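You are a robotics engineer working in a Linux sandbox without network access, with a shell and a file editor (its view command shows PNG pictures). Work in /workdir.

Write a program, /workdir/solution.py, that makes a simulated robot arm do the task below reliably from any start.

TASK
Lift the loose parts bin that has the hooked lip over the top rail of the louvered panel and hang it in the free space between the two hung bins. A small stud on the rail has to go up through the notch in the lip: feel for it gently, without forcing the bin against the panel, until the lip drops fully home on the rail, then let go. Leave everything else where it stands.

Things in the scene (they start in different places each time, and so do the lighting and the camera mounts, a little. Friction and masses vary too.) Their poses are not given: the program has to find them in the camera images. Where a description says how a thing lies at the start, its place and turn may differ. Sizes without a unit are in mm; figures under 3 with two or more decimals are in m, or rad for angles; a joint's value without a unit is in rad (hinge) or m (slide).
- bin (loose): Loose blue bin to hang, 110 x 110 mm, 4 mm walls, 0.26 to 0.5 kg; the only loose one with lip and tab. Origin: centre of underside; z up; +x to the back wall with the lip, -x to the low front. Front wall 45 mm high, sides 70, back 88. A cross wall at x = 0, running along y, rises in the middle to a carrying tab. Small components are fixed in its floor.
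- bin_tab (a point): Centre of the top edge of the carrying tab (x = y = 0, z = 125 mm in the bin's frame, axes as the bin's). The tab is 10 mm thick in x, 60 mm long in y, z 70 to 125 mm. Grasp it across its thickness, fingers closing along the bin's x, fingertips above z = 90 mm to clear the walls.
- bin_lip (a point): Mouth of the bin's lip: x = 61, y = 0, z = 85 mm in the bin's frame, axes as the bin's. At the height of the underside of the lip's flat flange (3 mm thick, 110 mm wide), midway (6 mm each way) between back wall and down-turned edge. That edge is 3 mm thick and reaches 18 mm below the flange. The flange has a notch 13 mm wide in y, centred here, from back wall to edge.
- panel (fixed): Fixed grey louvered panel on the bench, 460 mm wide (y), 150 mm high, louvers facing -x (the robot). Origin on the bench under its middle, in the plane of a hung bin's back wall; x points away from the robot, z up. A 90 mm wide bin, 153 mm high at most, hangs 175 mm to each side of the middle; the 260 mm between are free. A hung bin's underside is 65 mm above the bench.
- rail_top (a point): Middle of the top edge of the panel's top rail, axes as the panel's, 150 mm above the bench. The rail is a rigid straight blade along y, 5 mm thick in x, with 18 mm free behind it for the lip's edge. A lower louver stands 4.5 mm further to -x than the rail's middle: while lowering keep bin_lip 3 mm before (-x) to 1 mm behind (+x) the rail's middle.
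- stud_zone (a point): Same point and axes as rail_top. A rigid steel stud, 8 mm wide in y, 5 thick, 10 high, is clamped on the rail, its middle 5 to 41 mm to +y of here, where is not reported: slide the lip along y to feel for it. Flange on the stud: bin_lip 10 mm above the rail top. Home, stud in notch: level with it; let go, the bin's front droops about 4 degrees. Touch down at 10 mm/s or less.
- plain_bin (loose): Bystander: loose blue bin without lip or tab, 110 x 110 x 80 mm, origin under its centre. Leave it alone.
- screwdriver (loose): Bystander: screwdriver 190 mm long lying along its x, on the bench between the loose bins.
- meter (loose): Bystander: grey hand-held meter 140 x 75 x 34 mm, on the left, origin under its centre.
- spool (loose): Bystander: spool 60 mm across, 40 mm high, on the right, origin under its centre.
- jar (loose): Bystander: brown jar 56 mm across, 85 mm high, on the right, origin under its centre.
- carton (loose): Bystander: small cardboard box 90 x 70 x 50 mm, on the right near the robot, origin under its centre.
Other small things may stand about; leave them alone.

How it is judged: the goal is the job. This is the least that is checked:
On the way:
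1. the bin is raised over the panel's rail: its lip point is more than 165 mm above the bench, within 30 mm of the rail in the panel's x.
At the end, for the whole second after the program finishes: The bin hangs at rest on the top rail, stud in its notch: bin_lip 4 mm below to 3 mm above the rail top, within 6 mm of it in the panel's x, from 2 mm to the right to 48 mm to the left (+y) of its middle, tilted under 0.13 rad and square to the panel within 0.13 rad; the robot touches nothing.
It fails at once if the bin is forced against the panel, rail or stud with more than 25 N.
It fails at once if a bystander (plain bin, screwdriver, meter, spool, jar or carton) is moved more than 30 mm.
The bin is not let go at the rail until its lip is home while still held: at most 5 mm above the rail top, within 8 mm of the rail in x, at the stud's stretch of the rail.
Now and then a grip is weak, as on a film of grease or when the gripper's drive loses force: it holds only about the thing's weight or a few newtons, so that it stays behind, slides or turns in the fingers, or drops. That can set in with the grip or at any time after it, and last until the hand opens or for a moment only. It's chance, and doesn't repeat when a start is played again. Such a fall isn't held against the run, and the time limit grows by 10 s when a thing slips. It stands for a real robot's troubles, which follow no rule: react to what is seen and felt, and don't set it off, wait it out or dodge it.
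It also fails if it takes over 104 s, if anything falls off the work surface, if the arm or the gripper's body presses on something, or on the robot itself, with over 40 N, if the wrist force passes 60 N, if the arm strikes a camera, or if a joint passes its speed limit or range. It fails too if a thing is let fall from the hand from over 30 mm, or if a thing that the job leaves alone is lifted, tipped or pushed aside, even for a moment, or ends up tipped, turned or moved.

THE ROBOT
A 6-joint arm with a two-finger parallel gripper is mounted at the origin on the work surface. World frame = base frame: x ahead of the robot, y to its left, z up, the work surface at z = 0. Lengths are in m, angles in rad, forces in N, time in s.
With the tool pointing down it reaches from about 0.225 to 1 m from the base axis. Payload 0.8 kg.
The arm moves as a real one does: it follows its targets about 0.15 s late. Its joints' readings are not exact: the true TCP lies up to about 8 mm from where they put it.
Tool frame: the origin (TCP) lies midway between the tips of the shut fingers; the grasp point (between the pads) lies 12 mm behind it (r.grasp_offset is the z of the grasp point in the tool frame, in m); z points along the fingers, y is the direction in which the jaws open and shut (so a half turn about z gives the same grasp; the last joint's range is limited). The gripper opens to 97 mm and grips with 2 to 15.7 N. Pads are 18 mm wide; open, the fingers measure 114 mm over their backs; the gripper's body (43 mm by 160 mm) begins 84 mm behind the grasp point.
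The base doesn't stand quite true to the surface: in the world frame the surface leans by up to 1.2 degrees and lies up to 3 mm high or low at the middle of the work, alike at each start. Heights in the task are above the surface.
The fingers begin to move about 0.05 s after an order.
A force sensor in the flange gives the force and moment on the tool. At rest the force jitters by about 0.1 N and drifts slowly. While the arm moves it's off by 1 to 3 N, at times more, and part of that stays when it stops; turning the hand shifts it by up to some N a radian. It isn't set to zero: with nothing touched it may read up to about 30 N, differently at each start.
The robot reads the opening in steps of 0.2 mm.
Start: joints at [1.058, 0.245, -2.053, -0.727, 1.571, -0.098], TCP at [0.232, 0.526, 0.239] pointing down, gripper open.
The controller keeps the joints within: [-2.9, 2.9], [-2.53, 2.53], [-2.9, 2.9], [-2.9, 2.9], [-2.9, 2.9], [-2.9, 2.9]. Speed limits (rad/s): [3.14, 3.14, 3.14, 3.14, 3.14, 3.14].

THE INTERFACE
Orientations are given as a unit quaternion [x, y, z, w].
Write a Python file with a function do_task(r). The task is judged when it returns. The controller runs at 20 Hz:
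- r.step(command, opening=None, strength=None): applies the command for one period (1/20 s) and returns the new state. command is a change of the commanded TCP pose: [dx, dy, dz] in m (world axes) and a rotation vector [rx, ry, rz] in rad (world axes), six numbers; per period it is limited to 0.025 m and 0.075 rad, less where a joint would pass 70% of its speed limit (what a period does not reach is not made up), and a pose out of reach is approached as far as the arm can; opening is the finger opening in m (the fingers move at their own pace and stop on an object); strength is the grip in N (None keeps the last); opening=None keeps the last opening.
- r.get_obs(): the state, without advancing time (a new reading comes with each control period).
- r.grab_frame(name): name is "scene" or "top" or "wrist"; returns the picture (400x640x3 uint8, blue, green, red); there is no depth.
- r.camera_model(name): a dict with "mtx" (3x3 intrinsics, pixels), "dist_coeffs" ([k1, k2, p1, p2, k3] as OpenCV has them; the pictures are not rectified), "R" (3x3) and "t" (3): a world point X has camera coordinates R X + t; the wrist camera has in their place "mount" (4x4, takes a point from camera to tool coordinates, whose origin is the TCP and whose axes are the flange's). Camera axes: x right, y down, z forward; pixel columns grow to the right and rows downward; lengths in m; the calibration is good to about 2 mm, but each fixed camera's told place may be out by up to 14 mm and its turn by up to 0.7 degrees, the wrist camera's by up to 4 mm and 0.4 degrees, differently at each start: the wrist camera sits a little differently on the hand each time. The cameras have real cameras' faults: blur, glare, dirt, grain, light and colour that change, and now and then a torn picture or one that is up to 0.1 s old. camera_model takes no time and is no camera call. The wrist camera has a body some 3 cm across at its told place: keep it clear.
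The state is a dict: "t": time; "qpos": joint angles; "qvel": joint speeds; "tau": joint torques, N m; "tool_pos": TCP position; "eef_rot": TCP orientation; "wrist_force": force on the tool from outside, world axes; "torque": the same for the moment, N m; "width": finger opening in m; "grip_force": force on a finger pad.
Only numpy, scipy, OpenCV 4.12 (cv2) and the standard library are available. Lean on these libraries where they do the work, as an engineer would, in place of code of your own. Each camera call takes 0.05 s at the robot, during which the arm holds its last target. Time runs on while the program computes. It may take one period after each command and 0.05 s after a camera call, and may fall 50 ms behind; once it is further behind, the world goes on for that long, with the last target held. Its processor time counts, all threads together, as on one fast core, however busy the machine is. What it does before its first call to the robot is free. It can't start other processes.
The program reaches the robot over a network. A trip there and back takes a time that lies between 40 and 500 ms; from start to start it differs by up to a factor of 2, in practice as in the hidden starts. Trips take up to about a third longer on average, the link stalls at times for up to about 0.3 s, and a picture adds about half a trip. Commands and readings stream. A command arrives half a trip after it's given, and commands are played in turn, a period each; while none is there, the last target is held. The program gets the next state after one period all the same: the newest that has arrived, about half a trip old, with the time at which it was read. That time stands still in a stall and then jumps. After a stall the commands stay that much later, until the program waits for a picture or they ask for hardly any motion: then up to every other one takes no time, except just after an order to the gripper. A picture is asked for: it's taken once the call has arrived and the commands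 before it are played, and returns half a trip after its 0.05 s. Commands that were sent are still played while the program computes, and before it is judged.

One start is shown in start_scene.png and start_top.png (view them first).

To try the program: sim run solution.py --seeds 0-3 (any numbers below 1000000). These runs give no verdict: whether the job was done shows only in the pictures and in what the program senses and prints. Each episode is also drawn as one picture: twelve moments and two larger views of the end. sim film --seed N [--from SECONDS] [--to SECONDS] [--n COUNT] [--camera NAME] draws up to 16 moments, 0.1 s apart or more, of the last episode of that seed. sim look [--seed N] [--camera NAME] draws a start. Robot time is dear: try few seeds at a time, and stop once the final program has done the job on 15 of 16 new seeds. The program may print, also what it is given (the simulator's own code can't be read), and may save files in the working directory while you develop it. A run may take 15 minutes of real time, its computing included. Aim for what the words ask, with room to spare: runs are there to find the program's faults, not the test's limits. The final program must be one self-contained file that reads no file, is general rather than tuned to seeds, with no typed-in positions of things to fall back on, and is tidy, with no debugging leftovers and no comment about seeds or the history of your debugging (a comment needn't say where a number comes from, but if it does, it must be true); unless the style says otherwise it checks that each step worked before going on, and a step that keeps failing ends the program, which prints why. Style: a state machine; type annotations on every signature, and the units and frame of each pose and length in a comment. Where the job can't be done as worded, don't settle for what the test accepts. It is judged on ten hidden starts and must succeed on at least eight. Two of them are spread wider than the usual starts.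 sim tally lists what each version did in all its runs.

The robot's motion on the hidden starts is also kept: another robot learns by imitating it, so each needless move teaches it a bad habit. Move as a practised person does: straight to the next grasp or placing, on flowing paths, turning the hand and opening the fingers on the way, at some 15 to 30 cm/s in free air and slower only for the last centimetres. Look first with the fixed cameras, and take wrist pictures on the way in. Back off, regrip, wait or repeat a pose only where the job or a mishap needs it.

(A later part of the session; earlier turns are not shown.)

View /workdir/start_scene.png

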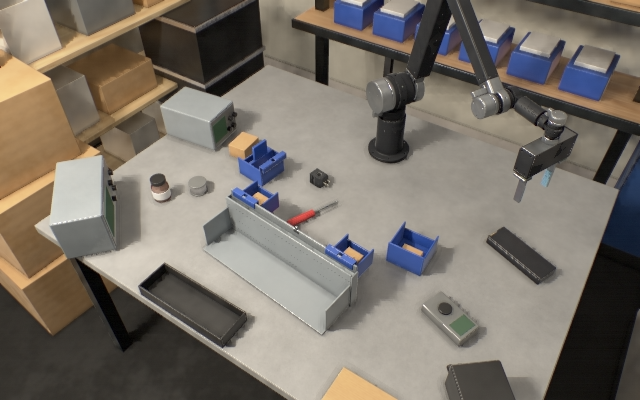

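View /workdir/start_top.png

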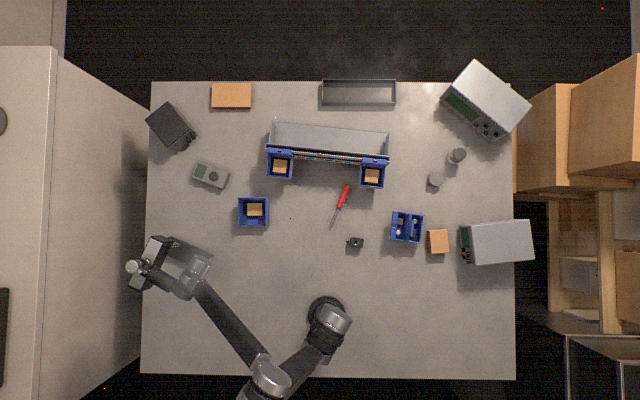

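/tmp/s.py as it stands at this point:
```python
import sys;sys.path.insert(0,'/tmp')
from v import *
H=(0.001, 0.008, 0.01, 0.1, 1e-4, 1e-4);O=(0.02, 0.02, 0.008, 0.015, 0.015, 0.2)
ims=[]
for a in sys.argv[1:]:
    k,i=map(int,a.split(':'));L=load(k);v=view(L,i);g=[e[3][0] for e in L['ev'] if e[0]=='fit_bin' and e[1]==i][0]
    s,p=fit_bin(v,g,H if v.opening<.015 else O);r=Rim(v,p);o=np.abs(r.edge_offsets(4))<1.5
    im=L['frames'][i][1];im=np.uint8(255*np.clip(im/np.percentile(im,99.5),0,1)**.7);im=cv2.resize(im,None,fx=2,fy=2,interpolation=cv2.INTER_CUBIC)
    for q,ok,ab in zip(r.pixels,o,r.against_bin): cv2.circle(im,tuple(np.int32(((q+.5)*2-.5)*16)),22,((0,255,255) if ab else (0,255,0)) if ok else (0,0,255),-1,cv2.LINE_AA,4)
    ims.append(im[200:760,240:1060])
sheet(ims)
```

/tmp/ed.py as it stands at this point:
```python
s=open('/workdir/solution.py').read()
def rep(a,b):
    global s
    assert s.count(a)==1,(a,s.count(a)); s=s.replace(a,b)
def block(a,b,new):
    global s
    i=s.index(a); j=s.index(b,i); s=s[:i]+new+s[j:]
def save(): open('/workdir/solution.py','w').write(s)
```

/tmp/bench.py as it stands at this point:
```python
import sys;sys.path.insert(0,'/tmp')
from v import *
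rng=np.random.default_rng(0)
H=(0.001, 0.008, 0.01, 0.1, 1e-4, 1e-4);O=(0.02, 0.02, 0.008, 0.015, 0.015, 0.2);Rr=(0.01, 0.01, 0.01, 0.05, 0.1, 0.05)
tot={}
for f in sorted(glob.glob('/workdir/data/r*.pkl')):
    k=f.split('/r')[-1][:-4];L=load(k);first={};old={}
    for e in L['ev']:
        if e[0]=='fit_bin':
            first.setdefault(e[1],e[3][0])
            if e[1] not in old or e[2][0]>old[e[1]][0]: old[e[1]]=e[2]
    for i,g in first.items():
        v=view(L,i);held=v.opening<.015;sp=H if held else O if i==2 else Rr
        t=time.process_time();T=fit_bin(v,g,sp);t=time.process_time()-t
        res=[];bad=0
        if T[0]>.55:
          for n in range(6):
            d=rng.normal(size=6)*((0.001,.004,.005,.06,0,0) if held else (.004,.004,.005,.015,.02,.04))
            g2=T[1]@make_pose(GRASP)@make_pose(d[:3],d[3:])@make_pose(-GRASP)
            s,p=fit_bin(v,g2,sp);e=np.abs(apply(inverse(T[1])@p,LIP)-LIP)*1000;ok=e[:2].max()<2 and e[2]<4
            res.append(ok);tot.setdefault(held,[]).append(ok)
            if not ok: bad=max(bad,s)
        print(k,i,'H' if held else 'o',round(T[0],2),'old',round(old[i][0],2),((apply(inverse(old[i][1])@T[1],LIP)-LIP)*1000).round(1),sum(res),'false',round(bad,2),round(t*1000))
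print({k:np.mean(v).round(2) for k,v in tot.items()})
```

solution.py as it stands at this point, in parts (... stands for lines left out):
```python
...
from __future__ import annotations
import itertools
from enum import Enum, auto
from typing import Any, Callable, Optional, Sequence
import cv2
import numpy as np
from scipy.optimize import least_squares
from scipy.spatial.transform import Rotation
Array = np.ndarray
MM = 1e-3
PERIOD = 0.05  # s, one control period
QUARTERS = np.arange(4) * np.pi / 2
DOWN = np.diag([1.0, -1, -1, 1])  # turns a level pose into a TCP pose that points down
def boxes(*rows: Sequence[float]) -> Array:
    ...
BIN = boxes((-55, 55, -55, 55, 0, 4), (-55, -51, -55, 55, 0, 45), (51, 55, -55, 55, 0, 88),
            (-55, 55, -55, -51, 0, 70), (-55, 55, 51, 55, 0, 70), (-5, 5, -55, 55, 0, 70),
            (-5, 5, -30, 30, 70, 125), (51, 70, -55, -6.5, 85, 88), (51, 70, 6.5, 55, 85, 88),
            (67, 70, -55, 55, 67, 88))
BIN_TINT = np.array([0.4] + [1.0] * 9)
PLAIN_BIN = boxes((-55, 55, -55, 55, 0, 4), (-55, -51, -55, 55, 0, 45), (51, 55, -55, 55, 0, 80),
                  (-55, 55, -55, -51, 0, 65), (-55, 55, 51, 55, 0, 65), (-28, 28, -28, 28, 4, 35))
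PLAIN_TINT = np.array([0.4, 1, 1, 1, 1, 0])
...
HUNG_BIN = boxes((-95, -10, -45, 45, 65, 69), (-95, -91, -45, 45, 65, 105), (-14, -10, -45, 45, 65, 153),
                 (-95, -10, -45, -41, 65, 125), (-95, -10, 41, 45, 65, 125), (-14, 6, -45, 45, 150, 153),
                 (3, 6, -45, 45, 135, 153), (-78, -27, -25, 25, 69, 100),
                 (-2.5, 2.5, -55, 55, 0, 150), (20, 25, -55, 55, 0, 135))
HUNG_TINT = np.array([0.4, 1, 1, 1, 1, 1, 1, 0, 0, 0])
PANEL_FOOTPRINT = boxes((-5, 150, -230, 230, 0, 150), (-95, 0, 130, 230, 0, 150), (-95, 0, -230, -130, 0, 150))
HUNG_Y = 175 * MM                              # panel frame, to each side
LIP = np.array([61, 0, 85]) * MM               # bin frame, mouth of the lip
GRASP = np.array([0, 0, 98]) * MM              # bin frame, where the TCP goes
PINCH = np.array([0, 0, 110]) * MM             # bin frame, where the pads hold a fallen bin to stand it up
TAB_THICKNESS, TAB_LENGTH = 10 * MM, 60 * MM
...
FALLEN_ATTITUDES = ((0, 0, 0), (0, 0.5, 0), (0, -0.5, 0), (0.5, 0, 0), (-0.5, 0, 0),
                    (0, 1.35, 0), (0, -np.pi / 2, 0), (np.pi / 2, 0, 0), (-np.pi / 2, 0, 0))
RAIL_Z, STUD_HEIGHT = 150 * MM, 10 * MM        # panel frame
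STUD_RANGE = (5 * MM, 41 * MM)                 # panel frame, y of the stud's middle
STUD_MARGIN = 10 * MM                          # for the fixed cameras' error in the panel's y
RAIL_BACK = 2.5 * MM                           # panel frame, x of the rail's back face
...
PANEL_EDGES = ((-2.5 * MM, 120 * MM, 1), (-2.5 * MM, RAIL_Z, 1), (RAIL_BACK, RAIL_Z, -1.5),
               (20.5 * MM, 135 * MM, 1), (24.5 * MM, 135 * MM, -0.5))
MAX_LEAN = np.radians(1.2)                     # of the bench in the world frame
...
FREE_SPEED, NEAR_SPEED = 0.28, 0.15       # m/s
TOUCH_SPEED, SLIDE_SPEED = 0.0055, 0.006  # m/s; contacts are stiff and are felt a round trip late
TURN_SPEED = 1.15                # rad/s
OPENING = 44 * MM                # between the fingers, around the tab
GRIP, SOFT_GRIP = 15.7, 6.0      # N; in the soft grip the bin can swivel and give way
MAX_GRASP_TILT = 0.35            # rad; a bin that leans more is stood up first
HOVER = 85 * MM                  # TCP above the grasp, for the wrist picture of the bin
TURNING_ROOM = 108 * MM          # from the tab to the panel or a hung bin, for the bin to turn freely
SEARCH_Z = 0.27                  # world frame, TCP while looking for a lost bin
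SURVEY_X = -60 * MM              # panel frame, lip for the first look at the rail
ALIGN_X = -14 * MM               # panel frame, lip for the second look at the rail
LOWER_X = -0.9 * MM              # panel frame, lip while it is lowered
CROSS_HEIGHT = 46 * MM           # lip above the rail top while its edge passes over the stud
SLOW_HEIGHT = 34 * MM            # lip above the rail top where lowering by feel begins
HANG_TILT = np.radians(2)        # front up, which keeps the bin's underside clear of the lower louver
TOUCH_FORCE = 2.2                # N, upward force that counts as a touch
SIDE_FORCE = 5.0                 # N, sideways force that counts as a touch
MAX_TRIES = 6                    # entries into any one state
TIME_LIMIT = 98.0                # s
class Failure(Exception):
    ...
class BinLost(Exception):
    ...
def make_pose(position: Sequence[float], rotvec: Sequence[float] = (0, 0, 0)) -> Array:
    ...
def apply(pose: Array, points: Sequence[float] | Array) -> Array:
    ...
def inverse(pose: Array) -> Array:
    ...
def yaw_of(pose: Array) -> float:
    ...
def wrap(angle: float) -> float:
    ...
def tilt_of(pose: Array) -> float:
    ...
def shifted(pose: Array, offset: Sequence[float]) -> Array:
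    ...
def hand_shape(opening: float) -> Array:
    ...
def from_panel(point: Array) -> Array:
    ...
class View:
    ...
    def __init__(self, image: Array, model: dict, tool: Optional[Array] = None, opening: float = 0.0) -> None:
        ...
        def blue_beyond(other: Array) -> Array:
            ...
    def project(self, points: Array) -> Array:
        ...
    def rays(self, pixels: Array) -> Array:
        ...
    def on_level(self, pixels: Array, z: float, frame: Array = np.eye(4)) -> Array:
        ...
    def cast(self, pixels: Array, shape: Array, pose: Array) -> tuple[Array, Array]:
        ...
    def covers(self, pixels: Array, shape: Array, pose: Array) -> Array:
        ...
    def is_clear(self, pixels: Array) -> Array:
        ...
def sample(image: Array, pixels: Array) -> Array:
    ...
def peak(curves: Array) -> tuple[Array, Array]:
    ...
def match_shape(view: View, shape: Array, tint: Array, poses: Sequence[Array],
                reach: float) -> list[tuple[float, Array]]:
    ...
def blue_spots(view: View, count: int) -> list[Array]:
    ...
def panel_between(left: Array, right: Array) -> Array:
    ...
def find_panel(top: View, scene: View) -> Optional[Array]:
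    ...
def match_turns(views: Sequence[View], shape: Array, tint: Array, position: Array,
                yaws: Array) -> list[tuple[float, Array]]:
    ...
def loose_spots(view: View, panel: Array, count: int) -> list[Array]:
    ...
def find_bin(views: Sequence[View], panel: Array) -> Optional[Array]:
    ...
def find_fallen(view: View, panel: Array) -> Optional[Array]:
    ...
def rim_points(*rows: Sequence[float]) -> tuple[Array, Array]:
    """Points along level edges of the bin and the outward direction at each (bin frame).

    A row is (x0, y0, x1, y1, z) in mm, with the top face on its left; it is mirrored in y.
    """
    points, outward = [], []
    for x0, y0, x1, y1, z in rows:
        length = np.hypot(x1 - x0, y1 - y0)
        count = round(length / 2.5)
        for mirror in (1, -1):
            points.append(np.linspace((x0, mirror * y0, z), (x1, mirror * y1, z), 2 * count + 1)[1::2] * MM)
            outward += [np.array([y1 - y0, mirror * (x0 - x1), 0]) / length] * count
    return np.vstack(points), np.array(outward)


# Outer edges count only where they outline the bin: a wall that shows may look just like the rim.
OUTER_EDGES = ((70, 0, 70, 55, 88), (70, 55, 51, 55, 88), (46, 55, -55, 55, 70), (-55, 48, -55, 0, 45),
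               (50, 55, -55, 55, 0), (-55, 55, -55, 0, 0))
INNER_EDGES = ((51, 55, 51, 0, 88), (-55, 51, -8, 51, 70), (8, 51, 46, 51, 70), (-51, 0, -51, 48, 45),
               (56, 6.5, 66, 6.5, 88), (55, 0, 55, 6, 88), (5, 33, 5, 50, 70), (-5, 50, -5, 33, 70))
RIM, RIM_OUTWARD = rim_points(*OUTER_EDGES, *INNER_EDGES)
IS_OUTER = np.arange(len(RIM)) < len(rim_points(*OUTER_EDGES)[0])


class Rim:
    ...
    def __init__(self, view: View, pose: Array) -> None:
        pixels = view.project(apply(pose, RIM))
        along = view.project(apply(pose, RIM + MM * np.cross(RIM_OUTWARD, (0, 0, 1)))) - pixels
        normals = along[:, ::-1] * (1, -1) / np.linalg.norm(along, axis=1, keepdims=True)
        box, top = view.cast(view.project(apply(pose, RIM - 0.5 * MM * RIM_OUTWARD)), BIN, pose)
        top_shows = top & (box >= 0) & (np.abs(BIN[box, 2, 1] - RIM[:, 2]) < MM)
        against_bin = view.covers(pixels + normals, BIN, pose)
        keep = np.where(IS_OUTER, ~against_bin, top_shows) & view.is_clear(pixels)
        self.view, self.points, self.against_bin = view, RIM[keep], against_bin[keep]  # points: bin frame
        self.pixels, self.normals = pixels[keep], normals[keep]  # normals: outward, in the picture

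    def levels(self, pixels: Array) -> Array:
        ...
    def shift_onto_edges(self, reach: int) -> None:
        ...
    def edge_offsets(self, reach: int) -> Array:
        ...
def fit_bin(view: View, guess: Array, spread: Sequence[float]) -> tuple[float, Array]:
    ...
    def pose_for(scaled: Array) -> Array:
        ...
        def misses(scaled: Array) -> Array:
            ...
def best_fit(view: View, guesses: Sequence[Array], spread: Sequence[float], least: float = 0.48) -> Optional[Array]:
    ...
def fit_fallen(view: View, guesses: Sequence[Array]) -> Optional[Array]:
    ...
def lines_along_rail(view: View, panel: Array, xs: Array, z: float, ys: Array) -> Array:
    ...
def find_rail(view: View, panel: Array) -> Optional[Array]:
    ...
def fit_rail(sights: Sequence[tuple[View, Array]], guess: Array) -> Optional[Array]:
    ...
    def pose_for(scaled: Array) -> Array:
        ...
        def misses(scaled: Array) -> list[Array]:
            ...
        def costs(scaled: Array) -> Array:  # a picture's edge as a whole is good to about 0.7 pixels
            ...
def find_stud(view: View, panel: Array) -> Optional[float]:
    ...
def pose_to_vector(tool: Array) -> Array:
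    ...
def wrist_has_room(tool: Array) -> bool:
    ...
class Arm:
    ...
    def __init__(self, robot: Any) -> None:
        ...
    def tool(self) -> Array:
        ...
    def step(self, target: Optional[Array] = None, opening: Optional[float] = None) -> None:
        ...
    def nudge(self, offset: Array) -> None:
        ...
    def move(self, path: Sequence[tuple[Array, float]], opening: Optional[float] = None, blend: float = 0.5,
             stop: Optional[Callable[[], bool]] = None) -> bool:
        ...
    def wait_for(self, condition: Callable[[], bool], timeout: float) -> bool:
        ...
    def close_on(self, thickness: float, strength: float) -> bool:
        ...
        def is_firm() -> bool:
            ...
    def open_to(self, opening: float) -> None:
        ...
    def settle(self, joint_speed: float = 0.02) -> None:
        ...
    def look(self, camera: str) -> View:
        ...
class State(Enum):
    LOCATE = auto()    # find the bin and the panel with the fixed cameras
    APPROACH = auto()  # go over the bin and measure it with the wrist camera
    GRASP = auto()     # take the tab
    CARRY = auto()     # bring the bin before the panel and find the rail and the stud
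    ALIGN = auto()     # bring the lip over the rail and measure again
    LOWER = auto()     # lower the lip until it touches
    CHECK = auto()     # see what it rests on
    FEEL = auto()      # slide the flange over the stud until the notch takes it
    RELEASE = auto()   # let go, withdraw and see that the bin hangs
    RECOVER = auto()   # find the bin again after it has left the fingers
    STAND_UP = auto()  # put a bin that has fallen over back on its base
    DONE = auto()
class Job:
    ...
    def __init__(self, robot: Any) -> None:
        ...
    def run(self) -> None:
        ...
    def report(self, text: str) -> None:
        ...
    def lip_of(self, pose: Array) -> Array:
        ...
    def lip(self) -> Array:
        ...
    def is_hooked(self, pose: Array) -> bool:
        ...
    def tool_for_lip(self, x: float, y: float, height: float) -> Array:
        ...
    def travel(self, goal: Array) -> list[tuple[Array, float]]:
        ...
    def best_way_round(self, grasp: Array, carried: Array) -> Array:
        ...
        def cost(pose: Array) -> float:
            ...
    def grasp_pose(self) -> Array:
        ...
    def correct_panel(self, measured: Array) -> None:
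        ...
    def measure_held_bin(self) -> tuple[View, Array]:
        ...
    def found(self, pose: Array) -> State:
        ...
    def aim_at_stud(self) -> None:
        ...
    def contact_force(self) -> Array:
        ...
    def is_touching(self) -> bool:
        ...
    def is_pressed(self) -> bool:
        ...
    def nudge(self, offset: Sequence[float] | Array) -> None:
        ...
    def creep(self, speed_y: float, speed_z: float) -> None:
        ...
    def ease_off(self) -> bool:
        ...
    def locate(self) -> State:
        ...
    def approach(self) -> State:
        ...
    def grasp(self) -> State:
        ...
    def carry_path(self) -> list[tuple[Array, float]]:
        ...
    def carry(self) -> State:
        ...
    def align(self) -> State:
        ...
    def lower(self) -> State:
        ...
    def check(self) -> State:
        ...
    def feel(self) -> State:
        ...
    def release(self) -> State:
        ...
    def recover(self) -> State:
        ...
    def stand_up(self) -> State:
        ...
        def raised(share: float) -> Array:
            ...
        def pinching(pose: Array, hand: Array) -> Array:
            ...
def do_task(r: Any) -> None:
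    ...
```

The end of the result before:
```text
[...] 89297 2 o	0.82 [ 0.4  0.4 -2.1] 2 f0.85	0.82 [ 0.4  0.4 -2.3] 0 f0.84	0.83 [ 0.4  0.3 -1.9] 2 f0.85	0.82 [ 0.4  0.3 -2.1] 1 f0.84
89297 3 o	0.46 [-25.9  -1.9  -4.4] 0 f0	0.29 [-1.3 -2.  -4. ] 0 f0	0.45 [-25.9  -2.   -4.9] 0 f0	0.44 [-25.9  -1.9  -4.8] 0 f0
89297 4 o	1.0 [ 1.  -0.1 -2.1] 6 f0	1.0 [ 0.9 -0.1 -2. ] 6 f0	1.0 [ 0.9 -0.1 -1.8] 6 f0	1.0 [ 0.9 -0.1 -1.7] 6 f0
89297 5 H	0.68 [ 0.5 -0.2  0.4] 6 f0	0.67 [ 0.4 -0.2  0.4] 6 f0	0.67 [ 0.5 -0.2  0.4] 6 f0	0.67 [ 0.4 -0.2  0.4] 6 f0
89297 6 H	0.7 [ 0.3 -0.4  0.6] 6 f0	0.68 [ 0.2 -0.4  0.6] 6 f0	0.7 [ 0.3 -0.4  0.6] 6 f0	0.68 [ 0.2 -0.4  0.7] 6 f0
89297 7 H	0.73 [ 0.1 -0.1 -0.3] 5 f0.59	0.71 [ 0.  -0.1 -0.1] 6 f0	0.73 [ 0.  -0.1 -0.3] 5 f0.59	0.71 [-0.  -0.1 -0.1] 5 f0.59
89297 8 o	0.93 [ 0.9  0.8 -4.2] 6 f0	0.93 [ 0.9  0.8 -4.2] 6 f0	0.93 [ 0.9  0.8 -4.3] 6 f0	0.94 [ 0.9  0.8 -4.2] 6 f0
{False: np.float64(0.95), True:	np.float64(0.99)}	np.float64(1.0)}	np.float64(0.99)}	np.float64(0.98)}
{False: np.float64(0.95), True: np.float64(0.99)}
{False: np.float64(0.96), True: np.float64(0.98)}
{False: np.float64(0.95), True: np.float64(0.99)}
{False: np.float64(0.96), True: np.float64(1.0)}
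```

```bash
cd /workdir && export LI="(blue+green)/2" CO=self.blue; python3 /tmp/s.py 349523:2 20026:2 89297:5 41229:4 140946:4 134328:5
```

View /tmp/a.png

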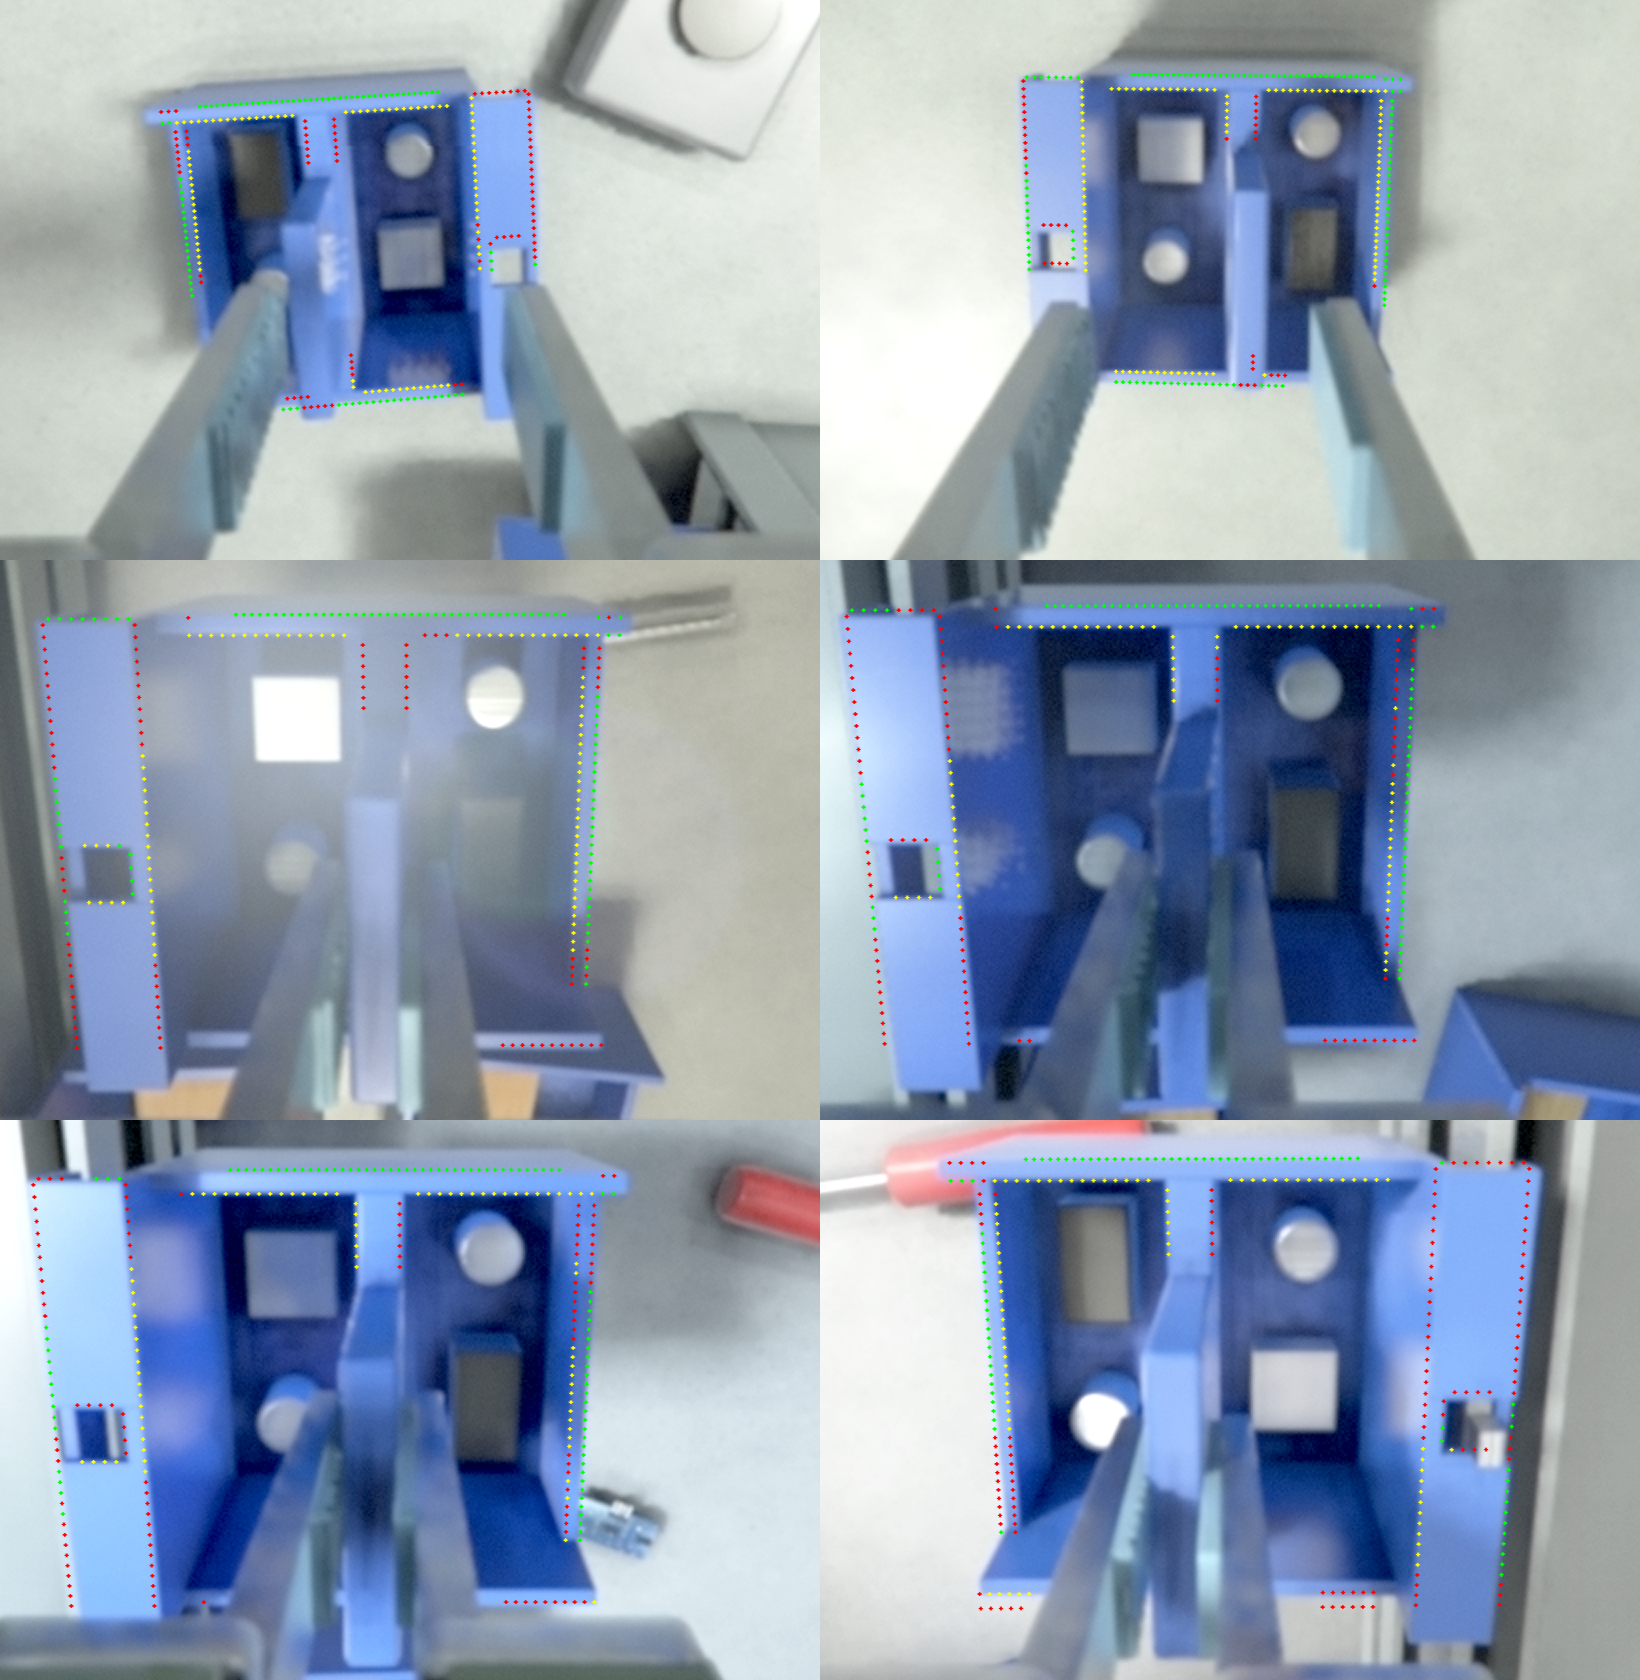

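```bash
cd /workdir && cat > /tmp/e3.py <<'EOF'
import sys;sys.path.insert(0,'/tmp')
from ed import *
rep(''',
               (50, 55, -55, 55, 0), (-55, 55, -55, 0, 0))''',')')
rep("        keep = np.where(IS_OUTER, ~against_bin, top_shows) & view.is_clear(pixels)\n",
"""        keep = top_shows & view.is_clear(pixels)
        if __import__('os').environ['V']=='A': keep &= ~(IS_OUTER & against_bin)
        against_bin &= ~IS_OUTER
""")
save()
EOF
python3 /tmp/e3.py
export CO=self.blue; rm /tmp/b_*; n=0
for V in A B; do for li in blue "(blue+green)/2" ; do n=$((n+1)); (V=$V LI=$li OMP_NUM_THREADS=1 python3 /tmp/bench.py > /tmp/b_$n.txt) & done; done; wait; cd /tmp; paste <(cut -d' ' -f1-4,7- b_1.txt) <(cut -d' ' -f4,7- b_2.txt) <(cut -d' ' -f4,7- b_3.txt) <(cut -d' ' -f4,7- b_4.txt) | sed -E 's/false ([0-9.]+) [0-9]+/f\1/g; s/ 6 f0\b//g'; tail -qn1 b_*.txt
```

```text
114351 2 o 0.88 [  4.   -8.1 -22.4]	0.86 [  4.   -8.  -22.3]	0.88 [  3.9  -7.6 -21.6]	0.87 [  3.9  -7.6 -21.7]
114351 3 H 0.79 [ 0.4 -0.6  0.7]	0.77 [ 0.4 -0.6  0.8]	0.81 [ 0.4 -0.3  0.6]	0.79 [ 0.4 -0.3  0.8]
114351 4 H 0.77 [-0.  -0.1  0.5]	0.74 [-0.  -0.   0.6]	0.77 [-0.   0.2  0.3]	0.75 [-0.1  0.3  0.5]
114351 5 H 0.91 [ 0.1 -0.3 -0.1]	0.89 [ 0.  -0.3 -0. ]	0.92 [ 0.1 -0.  -0.1]	0.9 [0.  0.  0.1]
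114351 6 o 0.34 [6.1 1.8 6.7] 0 f0	0.34 [6.4 0.1 3. ] 0 f0	0.38 [2.  2.3 9. ] 0 f0	0.41 [5.9 0.8 4.4] 0 f0
114351 7 o 0.41 [-6.2 -0.3  8.7] 0 f0	0.37 [-9.4  5.5 26.3] 0 f0	0.48 [ -0.9  -2.1 -16.1] 0 f0	0.47 [-6.6  0.8 11.3] 0 f0
114351 8 o 0.4 [ -2.4   7.5 -23.6] 0 f0	0.47 [ -2.    3.2 -41.5] 0 f0	0.32 [ 23.9 -15.7 -79.3] 0 f0	0.51 [ -3.3  -1.9 -11.9] 0 f0
114351 9 o 0.37 [ -1.8   9.3 -20.1] 0 f0	0.43 [-6.2  1.1 15. ] 0 f0	0.51 [ -2.4  -2.7 -15.3] 0 f0	0.53 [ -2.4  -2.8 -15.8] 0 f0
114351 10 o 0.4 [ -1.9   9.5 -21.4] 0 f0	0.43 [-5.3  1.1  9.5] 0 f0	0.5 [ -2.   -2.5 -19.3] 0 f0	0.45 [-3.9  2.1  1.1] 0 f0
114351 11 o 0.39 [ -2.    9.6 -19.1] 0 f0	0.45 [ -1.3   5.8 -33.6] 0 f0	0.51 [ -2.6  -2.5 -15. ] 0 f0	0.52 [ -2.6  -2.5 -14.6] 0 f0
114351 12 o 0.39 [ -1.9   9.5 -21.5] 0 f0	0.41 [-4.3  3.1  4.8] 0 f0	0.51 [ -2.5  -2.3 -15.4] 0 f0	0.49 [ -1.5  -3.9 -26.3] 0 f0
120257 2 o 0.98 [ 0.3  0.2 -1.3]	0.99 [ 0.3  0.3 -1.2]	0.98 [0.2 0.7 0.3]	0.99 [0.1 0.7 0.4]
120257 3 H 0.88 [ 0.4 -0.3 -0.1]	0.89 [ 0.4 -0.3 -0. ]	0.89 [ 0.4 -0.1 -0. ]	0.91 [ 0.4 -0.1 -0. ]
120257 4 H 0.9 [ 0.  -0.2  0.1]	0.91 [ 0.  -0.2  0.1]	0.89 [ 0.1 -0.   0.1]	0.9 [ 0.  -0.   0.1]
120257 5 H 0.93 [-0.1 -0.2 -0.4]	0.91 [-0.1 -0.2 -0.4]	0.91 [-0.1 -0.  -0.3] 5 f0.43	0.92 [-0.1 -0.  -0.3] 5 f0.44
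120257 6 o 0.95 [ 0.2 -0.3 -0.5]	0.94 [ 0.2 -0.3 -0.6]	0.89 [0.1 0.2 0.5]	0.88 [0.1 0.1 0.3]
134328 2 o 0.93 [-0.1 -0.5 -0.7]	0.92 [-0.1 -0.5 -0.6]	0.94 [-0.2 -0.1  0.2]	0.95 [-0.2 -0.1  0.3]
134328 3 H 0.83 [ 1.8 -0.6 -5.6]	0.84 [ 1.8 -0.6 -5.6]	0.86 [ 1.8 -0.4 -5.5]	0.87 [ 1.8 -0.4 -5.5]
134328 4 H 0.7 [-2.   0.3  5.7] 5 f0.49	0.7 [-2.   0.4  5.7]	0.72 [-2.   0.6  5.7]	0.73 [-1.9  0.6  5.8]
134328 5 H 0.84 [ 0.5 -0.4 -1.5]	0.85 [ 0.5 -0.4 -1.5]	0.86 [ 0.5 -0.1 -1.4]	0.87 [ 0.5 -0.1 -1.4]
134328 6 o 0.85 [ 0.1 -0.4 -0.3]	0.85 [ 0.1 -0.4 -0.3]	0.87 [-0.1  0.2  1. ]	0.87 [-0.1  0.2  0.9]
140946 2 o 0.83 [-0.2  1.4 -1.8]	0.85 [-0.3  1.3 -1.5]	0.77 [-1.2  0.1  1.9]	0.78 [-1.2  0.   2. ]
140946 3 H 0.69 [-0.1  1.7 -2. ]	0.7 [-0.   1.6 -1.9]	0.64 [-0.1  0.3 -1.8]	0.63 [-0.   0.4 -1.5]
140946 4 H 0.86 [ 0.1  1.3 -0.5]	0.88 [ 0.1  1.2 -0.4]	0.74 [ 0.1  0.4 -0.3]	0.77 [ 0.1  0.4 -0.2]
140946 5 H 0.67 [-0.3  1.1 -1.2]	0.72 [-0.4  0.9 -1.9]	0.64 [-0.4  0.2 -2. ]	0.67 [-0.4  0.2 -1.8]
140946 6 o 0.8 [-0.   1.4 -0.1]	0.81 [ 0.   1.4 -0.3]	0.73 [-0.4  0.   1.9]	0.75 [-0.3  0.1  1.5]
160067 2 o 0.87 [ 0.5 -0.9 -0.6]	0.87 [ 0.5 -0.9 -0.4]	0.89 [ 0.2 -0.4  0.9]	0.88 [ 0.2 -0.5  1. ]
160067 3 H 0.88 [ 0.3 -0.1  0.1]	0.87 [ 0.3 -0.1  0.2]	0.89 [0.3 0.  0.1]	0.89 [0.3 0.  0.2]
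160067 4 H 0.86 [-0.2  0.3  0.1]	0.87 [-0.2  0.3  0.1]	0.88 [-0.2  0.4  0.1]	0.88 [-0.2  0.5  0.2]
160067 5 H 0.83 [-0.1 -0.2 -0.1]	0.83 [-0.1 -0.2 -0.1]	0.85 [-0.1 -0.  -0.1]	0.85 [-0.1 -0.  -0.1]
160067 6 o 0.92 [-0.3  0.1  1.2]	0.91 [-0.3  0.1  1.2]	0.93 [-0.3  0.3  1.7]	0.92 [-0.3  0.3  1.6]
185532 2 o 0.93 [-0.2  0.6 -1.1]	0.93 [-0.3  0.6 -0.9]	0.94 [-0.5  0.3 -0. ]	0.94 [-0.6  0.3  0.1]
185532 3 H 0.94 [ 0.3  0.3 -0.2]	0.92 [ 0.3  0.3 -0.2]	0.94 [ 0.3  0.  -0.1]	0.94 [ 0.3  0.  -0.1]
185532 4 H 0.94 [ 0.1  0.2 -0.2]	0.93 [ 0.1  0.1 -0.2]	0.96 [ 0.1 -0.  -0.1]	0.94 [ 0.1 -0.  -0.1]
185532 5 H 0.91 [ 0.5  0.4 -1.8]	0.9 [ 0.5  0.4 -1.8]	0.93 [ 0.5  0.1 -1.7]	0.91 [ 0.5  0.1 -1.7]
185532 6 o 0.91 [-0.1  0.2  0.1]	0.91 [-0.1  0.2  0.1]	0.92 [-0.3 -0.2  1.6]	0.92 [-0.3 -0.2  1.6]
197195 2 o 0.96 [ 0.6  0.2 -1.8]	0.95 [ 0.6  0.2 -1.8]	0.96 [ 0.4  0.6 -0.8]	0.95 [ 0.4  0.6 -0.8]
197195 3 H 0.81 [-0.  -0.7 -0.6]	0.8 [-0.  -0.7 -0.6]	0.83 [ 0.  -0.3 -0.5]	0.82 [ 0.  -0.4 -0.5]
197195 4 H 0.85 [-0.1 -0.4  0. ]	0.84 [-0.1 -0.4  0.1]	0.86 [-0.1  0.   0.1]	0.85 [-0.1  0.   0.1]
197195 5 H 0.73 [ 0.7 -0.5 -2.1]	0.73 [ 0.7 -0.5 -2.1]	0.79 [ 0.7 -0.2 -2.1]	0.79 [ 0.7 -0.2 -2. ]
197195 6 o 0.84 [ 0.  -0.7  0.2]	0.84 [ 0.  -0.7  0.2]	0.87 [-0.2  0.1  2.4]	0.87 [-0.2  0.1  2.3]
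200219 2 o 0.91 [ 0.8 -0.8 -0.9]	0.91 [ 0.7 -0.8 -0.7]	0.92 [ 0.6 -0.4  0.1]	0.92 [ 0.6 -0.4  0.1]
200219 3 H 0.95 [0.4 0.  0.2]	0.93 [0.4 0.1 0.2]	0.96 [0.4 0.1 0.2]	0.94 [0.4 0.1 0.2]
200219 4 H 0.94 [ 0.1 -0.1  0.2]	0.93 [ 0.1 -0.1  0.2]	0.94 [ 0.1 -0.   0.2]	0.92 [ 0.1 -0.   0.2]
200219 5 H 0.94 [ 0.3 -0.1 -0.7]	0.92 [ 0.3 -0.1 -0.7]	0.94 [ 0.3 -0.  -0.7]	0.92 [ 0.3 -0.  -0.7]
200219 6 o 0.9 [ 0.1 -0.3 -1.1]	0.9 [ 0.1 -0.3 -1.2]	0.92 [ 0.  -0.  -0.4]	0.91 [ 0.  -0.  -0.5]
20026 2 o 0.98 [-0.   0.3 -2.4]	0.98 [-0.   0.2 -2.3]	0.98 [-0.2 -0.3 -1.2]	0.98 [-0.2 -0.3 -0.9]
20026 3 H 0.82 [ 0.4  0.5 -0.9]	0.88 [ 0.3  0.5 -0.9]	0.8 [ 0.4  0.1 -0.8]	0.82 [ 0.4  0.1 -0.7]
20026 4 H 0.89 [-0.3  0.8  0.2]	0.91 [-0.3  0.8  0.3]	0.9 [-0.3  0.3  0.4]	0.93 [-0.3  0.3  0.5]
20026 5 H 0.79 [ 0.1  0.6 -1.5]	0.84 [ 0.1  0.6 -1.4]	0.85 [ 0.2  0.2 -1.1]	0.85 [ 0.1  0.2 -1.1]
20026 6 o 0.84 [ 0.4  0.6 -1.6]	0.85 [ 0.4  0.6 -1.5]	0.88 [ 0.1 -0.   0.4]	0.87 [ 0.1 -0.   0.3]
272685 2 o 0.92 [-0.4 -0.2 -0.2]	0.9 [-0.4 -0.2 -0.2]	0.95 [-0.6  0.   0.8]	0.92 [-0.6  0.   0.9]
272685 3 H 0.93 [ 0.2 -0.5  0. ]	0.92 [ 0.2 -0.5  0. ]	0.94 [ 0.2 -0.4  0.1]	0.93 [ 0.2 -0.4  0.1]
272685 4 H 0.91 [-0.  -0.2  0. ]	0.89 [-0.  -0.1  0.1]	0.92 [-0.   0.   0.1]	0.92 [-0.   0.   0.1]
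272685 5 H 0.64 [-0.  -0.2  0.2]	0.65 [-0.  -0.2  0.2]	0.71 [-0.   0.   0.2]	0.71 [-0.   0.   0.2]
272685 6 o 0.85 [ 0.2 -0.3 -0.7]	0.85 [ 0.2 -0.3 -0.7]	0.87 [0.1 0.  0.4]	0.87 [0.1 0.  0.3]
307473 2 o 0.89 [-0.3 -0.9 -0.2]	0.89 [-0.3 -0.9 -0.2]	0.89 [-0.3 -0.9 -0.2]	0.89 [-0.3 -0.9 -0.2]
307473 3 H 0.91 [ 0.3  0.6 -0.4]	0.91 [ 0.3  0.6 -0.3]	0.89 [ 0.3  0.2 -0.1]	0.88 [ 0.3  0.2 -0.1]
307473 4 H 0.29 [-2.2 -0.1 48.4] 0 f0	0.38 [  7.8 -15.5  40.6] 0 f0	0.53 [ 7.9  0.5 39.3] 0 f0	0.53 [ 7.8  0.5 39.3] 0 f0
307473 6 o 0.96 [-0.2  0.4 -1.6]	0.94 [-0.1  0.4 -1.7]	0.98 [-0.6  0.  -0.1]	0.96 [-0.5  0.1 -0.4]
307473 7 H 0.9 [ 0.3  0.2 -0.3]	0.9 [ 0.2  0.2 -0.3]	0.93 [ 0.2 -0.1 -0.2]	0.93 [ 0.2 -0.1 -0.2]
307473 8 H 0.92 [ 0.   0.5 -0.3]	0.91 [ 0.   0.4 -0.2]	0.93 [ 0.   0.1 -0.1]	0.93 [-0.   0.1 -0.1]
307473 9 H 0.9 [-0.   0.8 -0.4]	0.9 [-0.   0.7 -0.4]	0.91 [-0.   0.3 -0.3]	0.9 [-0.   0.3 -0.3]
307473 10 o 0.91 [ 0.3  0.6 -1. ]	0.91 [ 0.3  0.6 -1. ]	0.92 [-0.1 -0.   1. ]	0.93 [-0.   0.   0.8]
349523 2 o 0.93 [ 0.8 -0.6 -0.5]	0.94 [ 0.8 -0.5 -0.4]	0.93 [0.8 0.  0.2]	0.94 [0.8 0.  0.3]
349523 3 H 0.74 [ 0.5  2.6 -1.1]	0.8 [ 0.5  2.7 -1.1]	0.64 [ 0.5  2.6 -1.2]	0.69 [ 0.5  2.7 -1.1]
349523 4 H 0.81 [ 0.3  2.7 -1.3]	0.84 [ 0.3  2.8 -1.1] 5 f0.44	0.69 [ 0.2  2.7 -1.3]	0.72 [ 0.3  2.8 -1.1]
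349523 5 H 0.84 [ 0.2  2.6 -1.3]	0.85 [ 0.2  2.7 -1.2]	0.73 [ 0.2  2.6 -1.3]	0.74 [ 0.2  2.8 -1.2]
349523 6 H 0.84 [ 0.1  2.5 -1.2]	0.86 [ 0.1  2.6 -1.2]	0.72 [ 0.1  2.6 -1.2]	0.75 [ 0.1  2.7 -1.1]
349523 7 o 0.86 [ 0.3 -1.5 -1.4]	0.88 [ 0.3 -1.5 -1.6]	0.77 [-0.1 -0.1  1.2]	0.78 [-0.  -0.2  0.5]
41229 2 o 0.89 [-0.4  1.1 -2.3]	0.88 [-0.4  1.1 -2.3]	0.91 [-0.9  0.5 -0.2]	0.9 [-0.8  0.5 -0.5]
41229 3 H 0.78 [ 0.1  0.9 -0.8]	0.82 [ 0.2  0.8 -0.7]	0.85 [ 0.2  0.4 -0.6]	0.89 [ 0.2  0.4 -0.5]
41229 4 H 0.85 [0.2 0.3 0. ]	0.86 [0.2 0.3 0. ]	0.86 [ 0.2 -0.   0.1]	0.89 [ 0.2 -0.   0.1]
41229 5 H 0.72 [-0.5  0.5 -2. ]	0.74 [-0.5  0.5 -2. ]	0.75 [-0.5  0.2 -1.9]	0.76 [-0.5  0.2 -1.8]
41229 6 o 0.92 [ 0.2  0.6 -0.2]	0.92 [ 0.2  0.6 -0.4]	0.93 [0.  0.2 0.7]	0.93 [0.  0.2 0.7]
42735 2 o 0.92 [ 0.8 -0.4 -0.5]	0.91 [ 0.8 -0.3 -0.5]	0.85 [ 0.7 -0.1 -0.1]	0.84 [ 0.7 -0.1  0. ]
42735 3 H 0.91 [ 0.3 -0.6  0.2]	0.91 [ 0.3 -0.6  0.2]	0.93 [ 0.3 -0.4  0.2]	0.92 [ 0.3 -0.5  0.2]
42735 4 H 0.92 [0.  0.  0.2]	0.91 [0.  0.  0.3]	0.92 [0.  0.2 0.3]	0.91 [0.  0.2 0.3]
42735 5 H 0.93 [ 0.4 -0.2 -1.1] 5 f0.56	0.91 [ 0.4 -0.2 -1.1]	0.92 [ 0.4 -0.1 -1. ]	0.92 [ 0.4 -0.1 -1. ]
42735 6 o 0.9 [ 0.1 -0.3 -0.4]	0.9 [ 0.1 -0.3 -0.5]	0.91 [-0.   0.1  0.6]	0.9 [0.  0.1 0.4]
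75510 2 o 0.96 [ 1.1 -0.3 -1.6]	0.95 [ 1.1 -0.2 -1.4]	0.97 [ 0.8  0.2 -0.1]	0.96 [ 0.8  0.2 -0.3]
75510 3 o 0.77 [ 25.   -9.6 -32.6]	0.81 [ 24.8  -9.4 -32.4]	0.68 [ 24.9  -9.4 -32.4]	0.72 [ 24.7  -9.1 -32.3]
75510 4 o 0.91 [ 0.1  0.2 -0.2]	0.92 [ 0.2  0.2 -0.3]	0.91 [ 0.1  0.2 -0.2]	0.92 [ 0.2  0.2 -0.3]
75510 5 H 0.9 [ 0.2  0.6 -0.1]	0.88 [ 0.2  0.5 -0.1] 5 f0.45	0.92 [0.3 0.2 0.1]	0.9 [0.3 0.1 0.1]
75510 6 H 0.92 [ 0.   0.4 -0.1] 5 f0.46	0.92 [-0.   0.3 -0.1] 5 f0.47	0.92 [ 0.   0.1 -0. ] 5 f0.49	0.91 [-0.  0.  0.] 5 f0.49
75510 7 H 0.87 [-0.3  0.6 -0.5]	0.85 [-0.3  0.6 -0.5]	0.92 [-0.2  0.1 -0.2]	0.91 [-0.2  0.1 -0.2]
75510 8 o 0.93 [ 0.3  0.5 -1.4]	0.9 [ 0.3  0.5 -1.5]	0.92 [-0.   0.   0.3]	0.91 [0.  0.  0.1]
89297 2 o 0.98 [ 0.4  0.4 -2.4]	0.99 [ 0.5  0.4 -2.4]	0.98 [ 0.2 -0.1 -1.3]	0.99 [ 0.3 -0.1 -1.3]
89297 3 o 0.29 [-25.9  32.6  -4.8] 0 f0	0.32 [-26.5  28.7 -12.6] 0 f0	0.3 [0.7 0.1 0.1] 0 f0	0.29 [0.7 0.  0.1] 0 f0
89297 4 o 1.0 [ 0.8 -0.1 -1.7]	1.0 [ 0.8 -0.1 -1.7]	1.0 [ 0.8 -0.1 -1.8]	1.0 [ 0.8 -0.1 -1.7]
89297 5 H 0.89 [0.4 0.3 0.2]	0.9 [0.4 0.3 0.2]	0.92 [0.4 0.1 0.2]	0.92 [0.4 0.1 0.2]
89297 6 H 0.9 [0.1 0.1 0.1]	0.9 [0.1 0.1 0.2]	0.92 [ 0.1 -0.2  0.2]	0.93 [ 0.1 -0.2  0.2]
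89297 7 H 0.9 [ 0.   0.4 -0.1] 5 f0.53	0.89 [ 0.   0.4 -0. ] 5 f0.53	0.93 [0. 0. 0.] 5 f0.59	0.93 [0.  0.  0.1] 5 f0.6
89297 8 o 0.93 [ 0.5  0.9 -2. ]	0.92 [ 0.6  0.9 -2.1]	0.94 [0.3 0.2 0. ]	0.94 [0.3 0.2 0. ]
{False: np.float64(1.0), True: np.float64(0.99)}	np.float64(0.99)}	np.float64(0.99)}	np.float64(0.99)}
{False: np.float64(1.0), True: np.float64(0.99)}
{False: np.float64(1.0), True: np.float64(0.99)}
{False: np.float64(1.0), True: np.float64(0.99)}
{False: np.float64(1.0), True: np.float64(0.99)}
```

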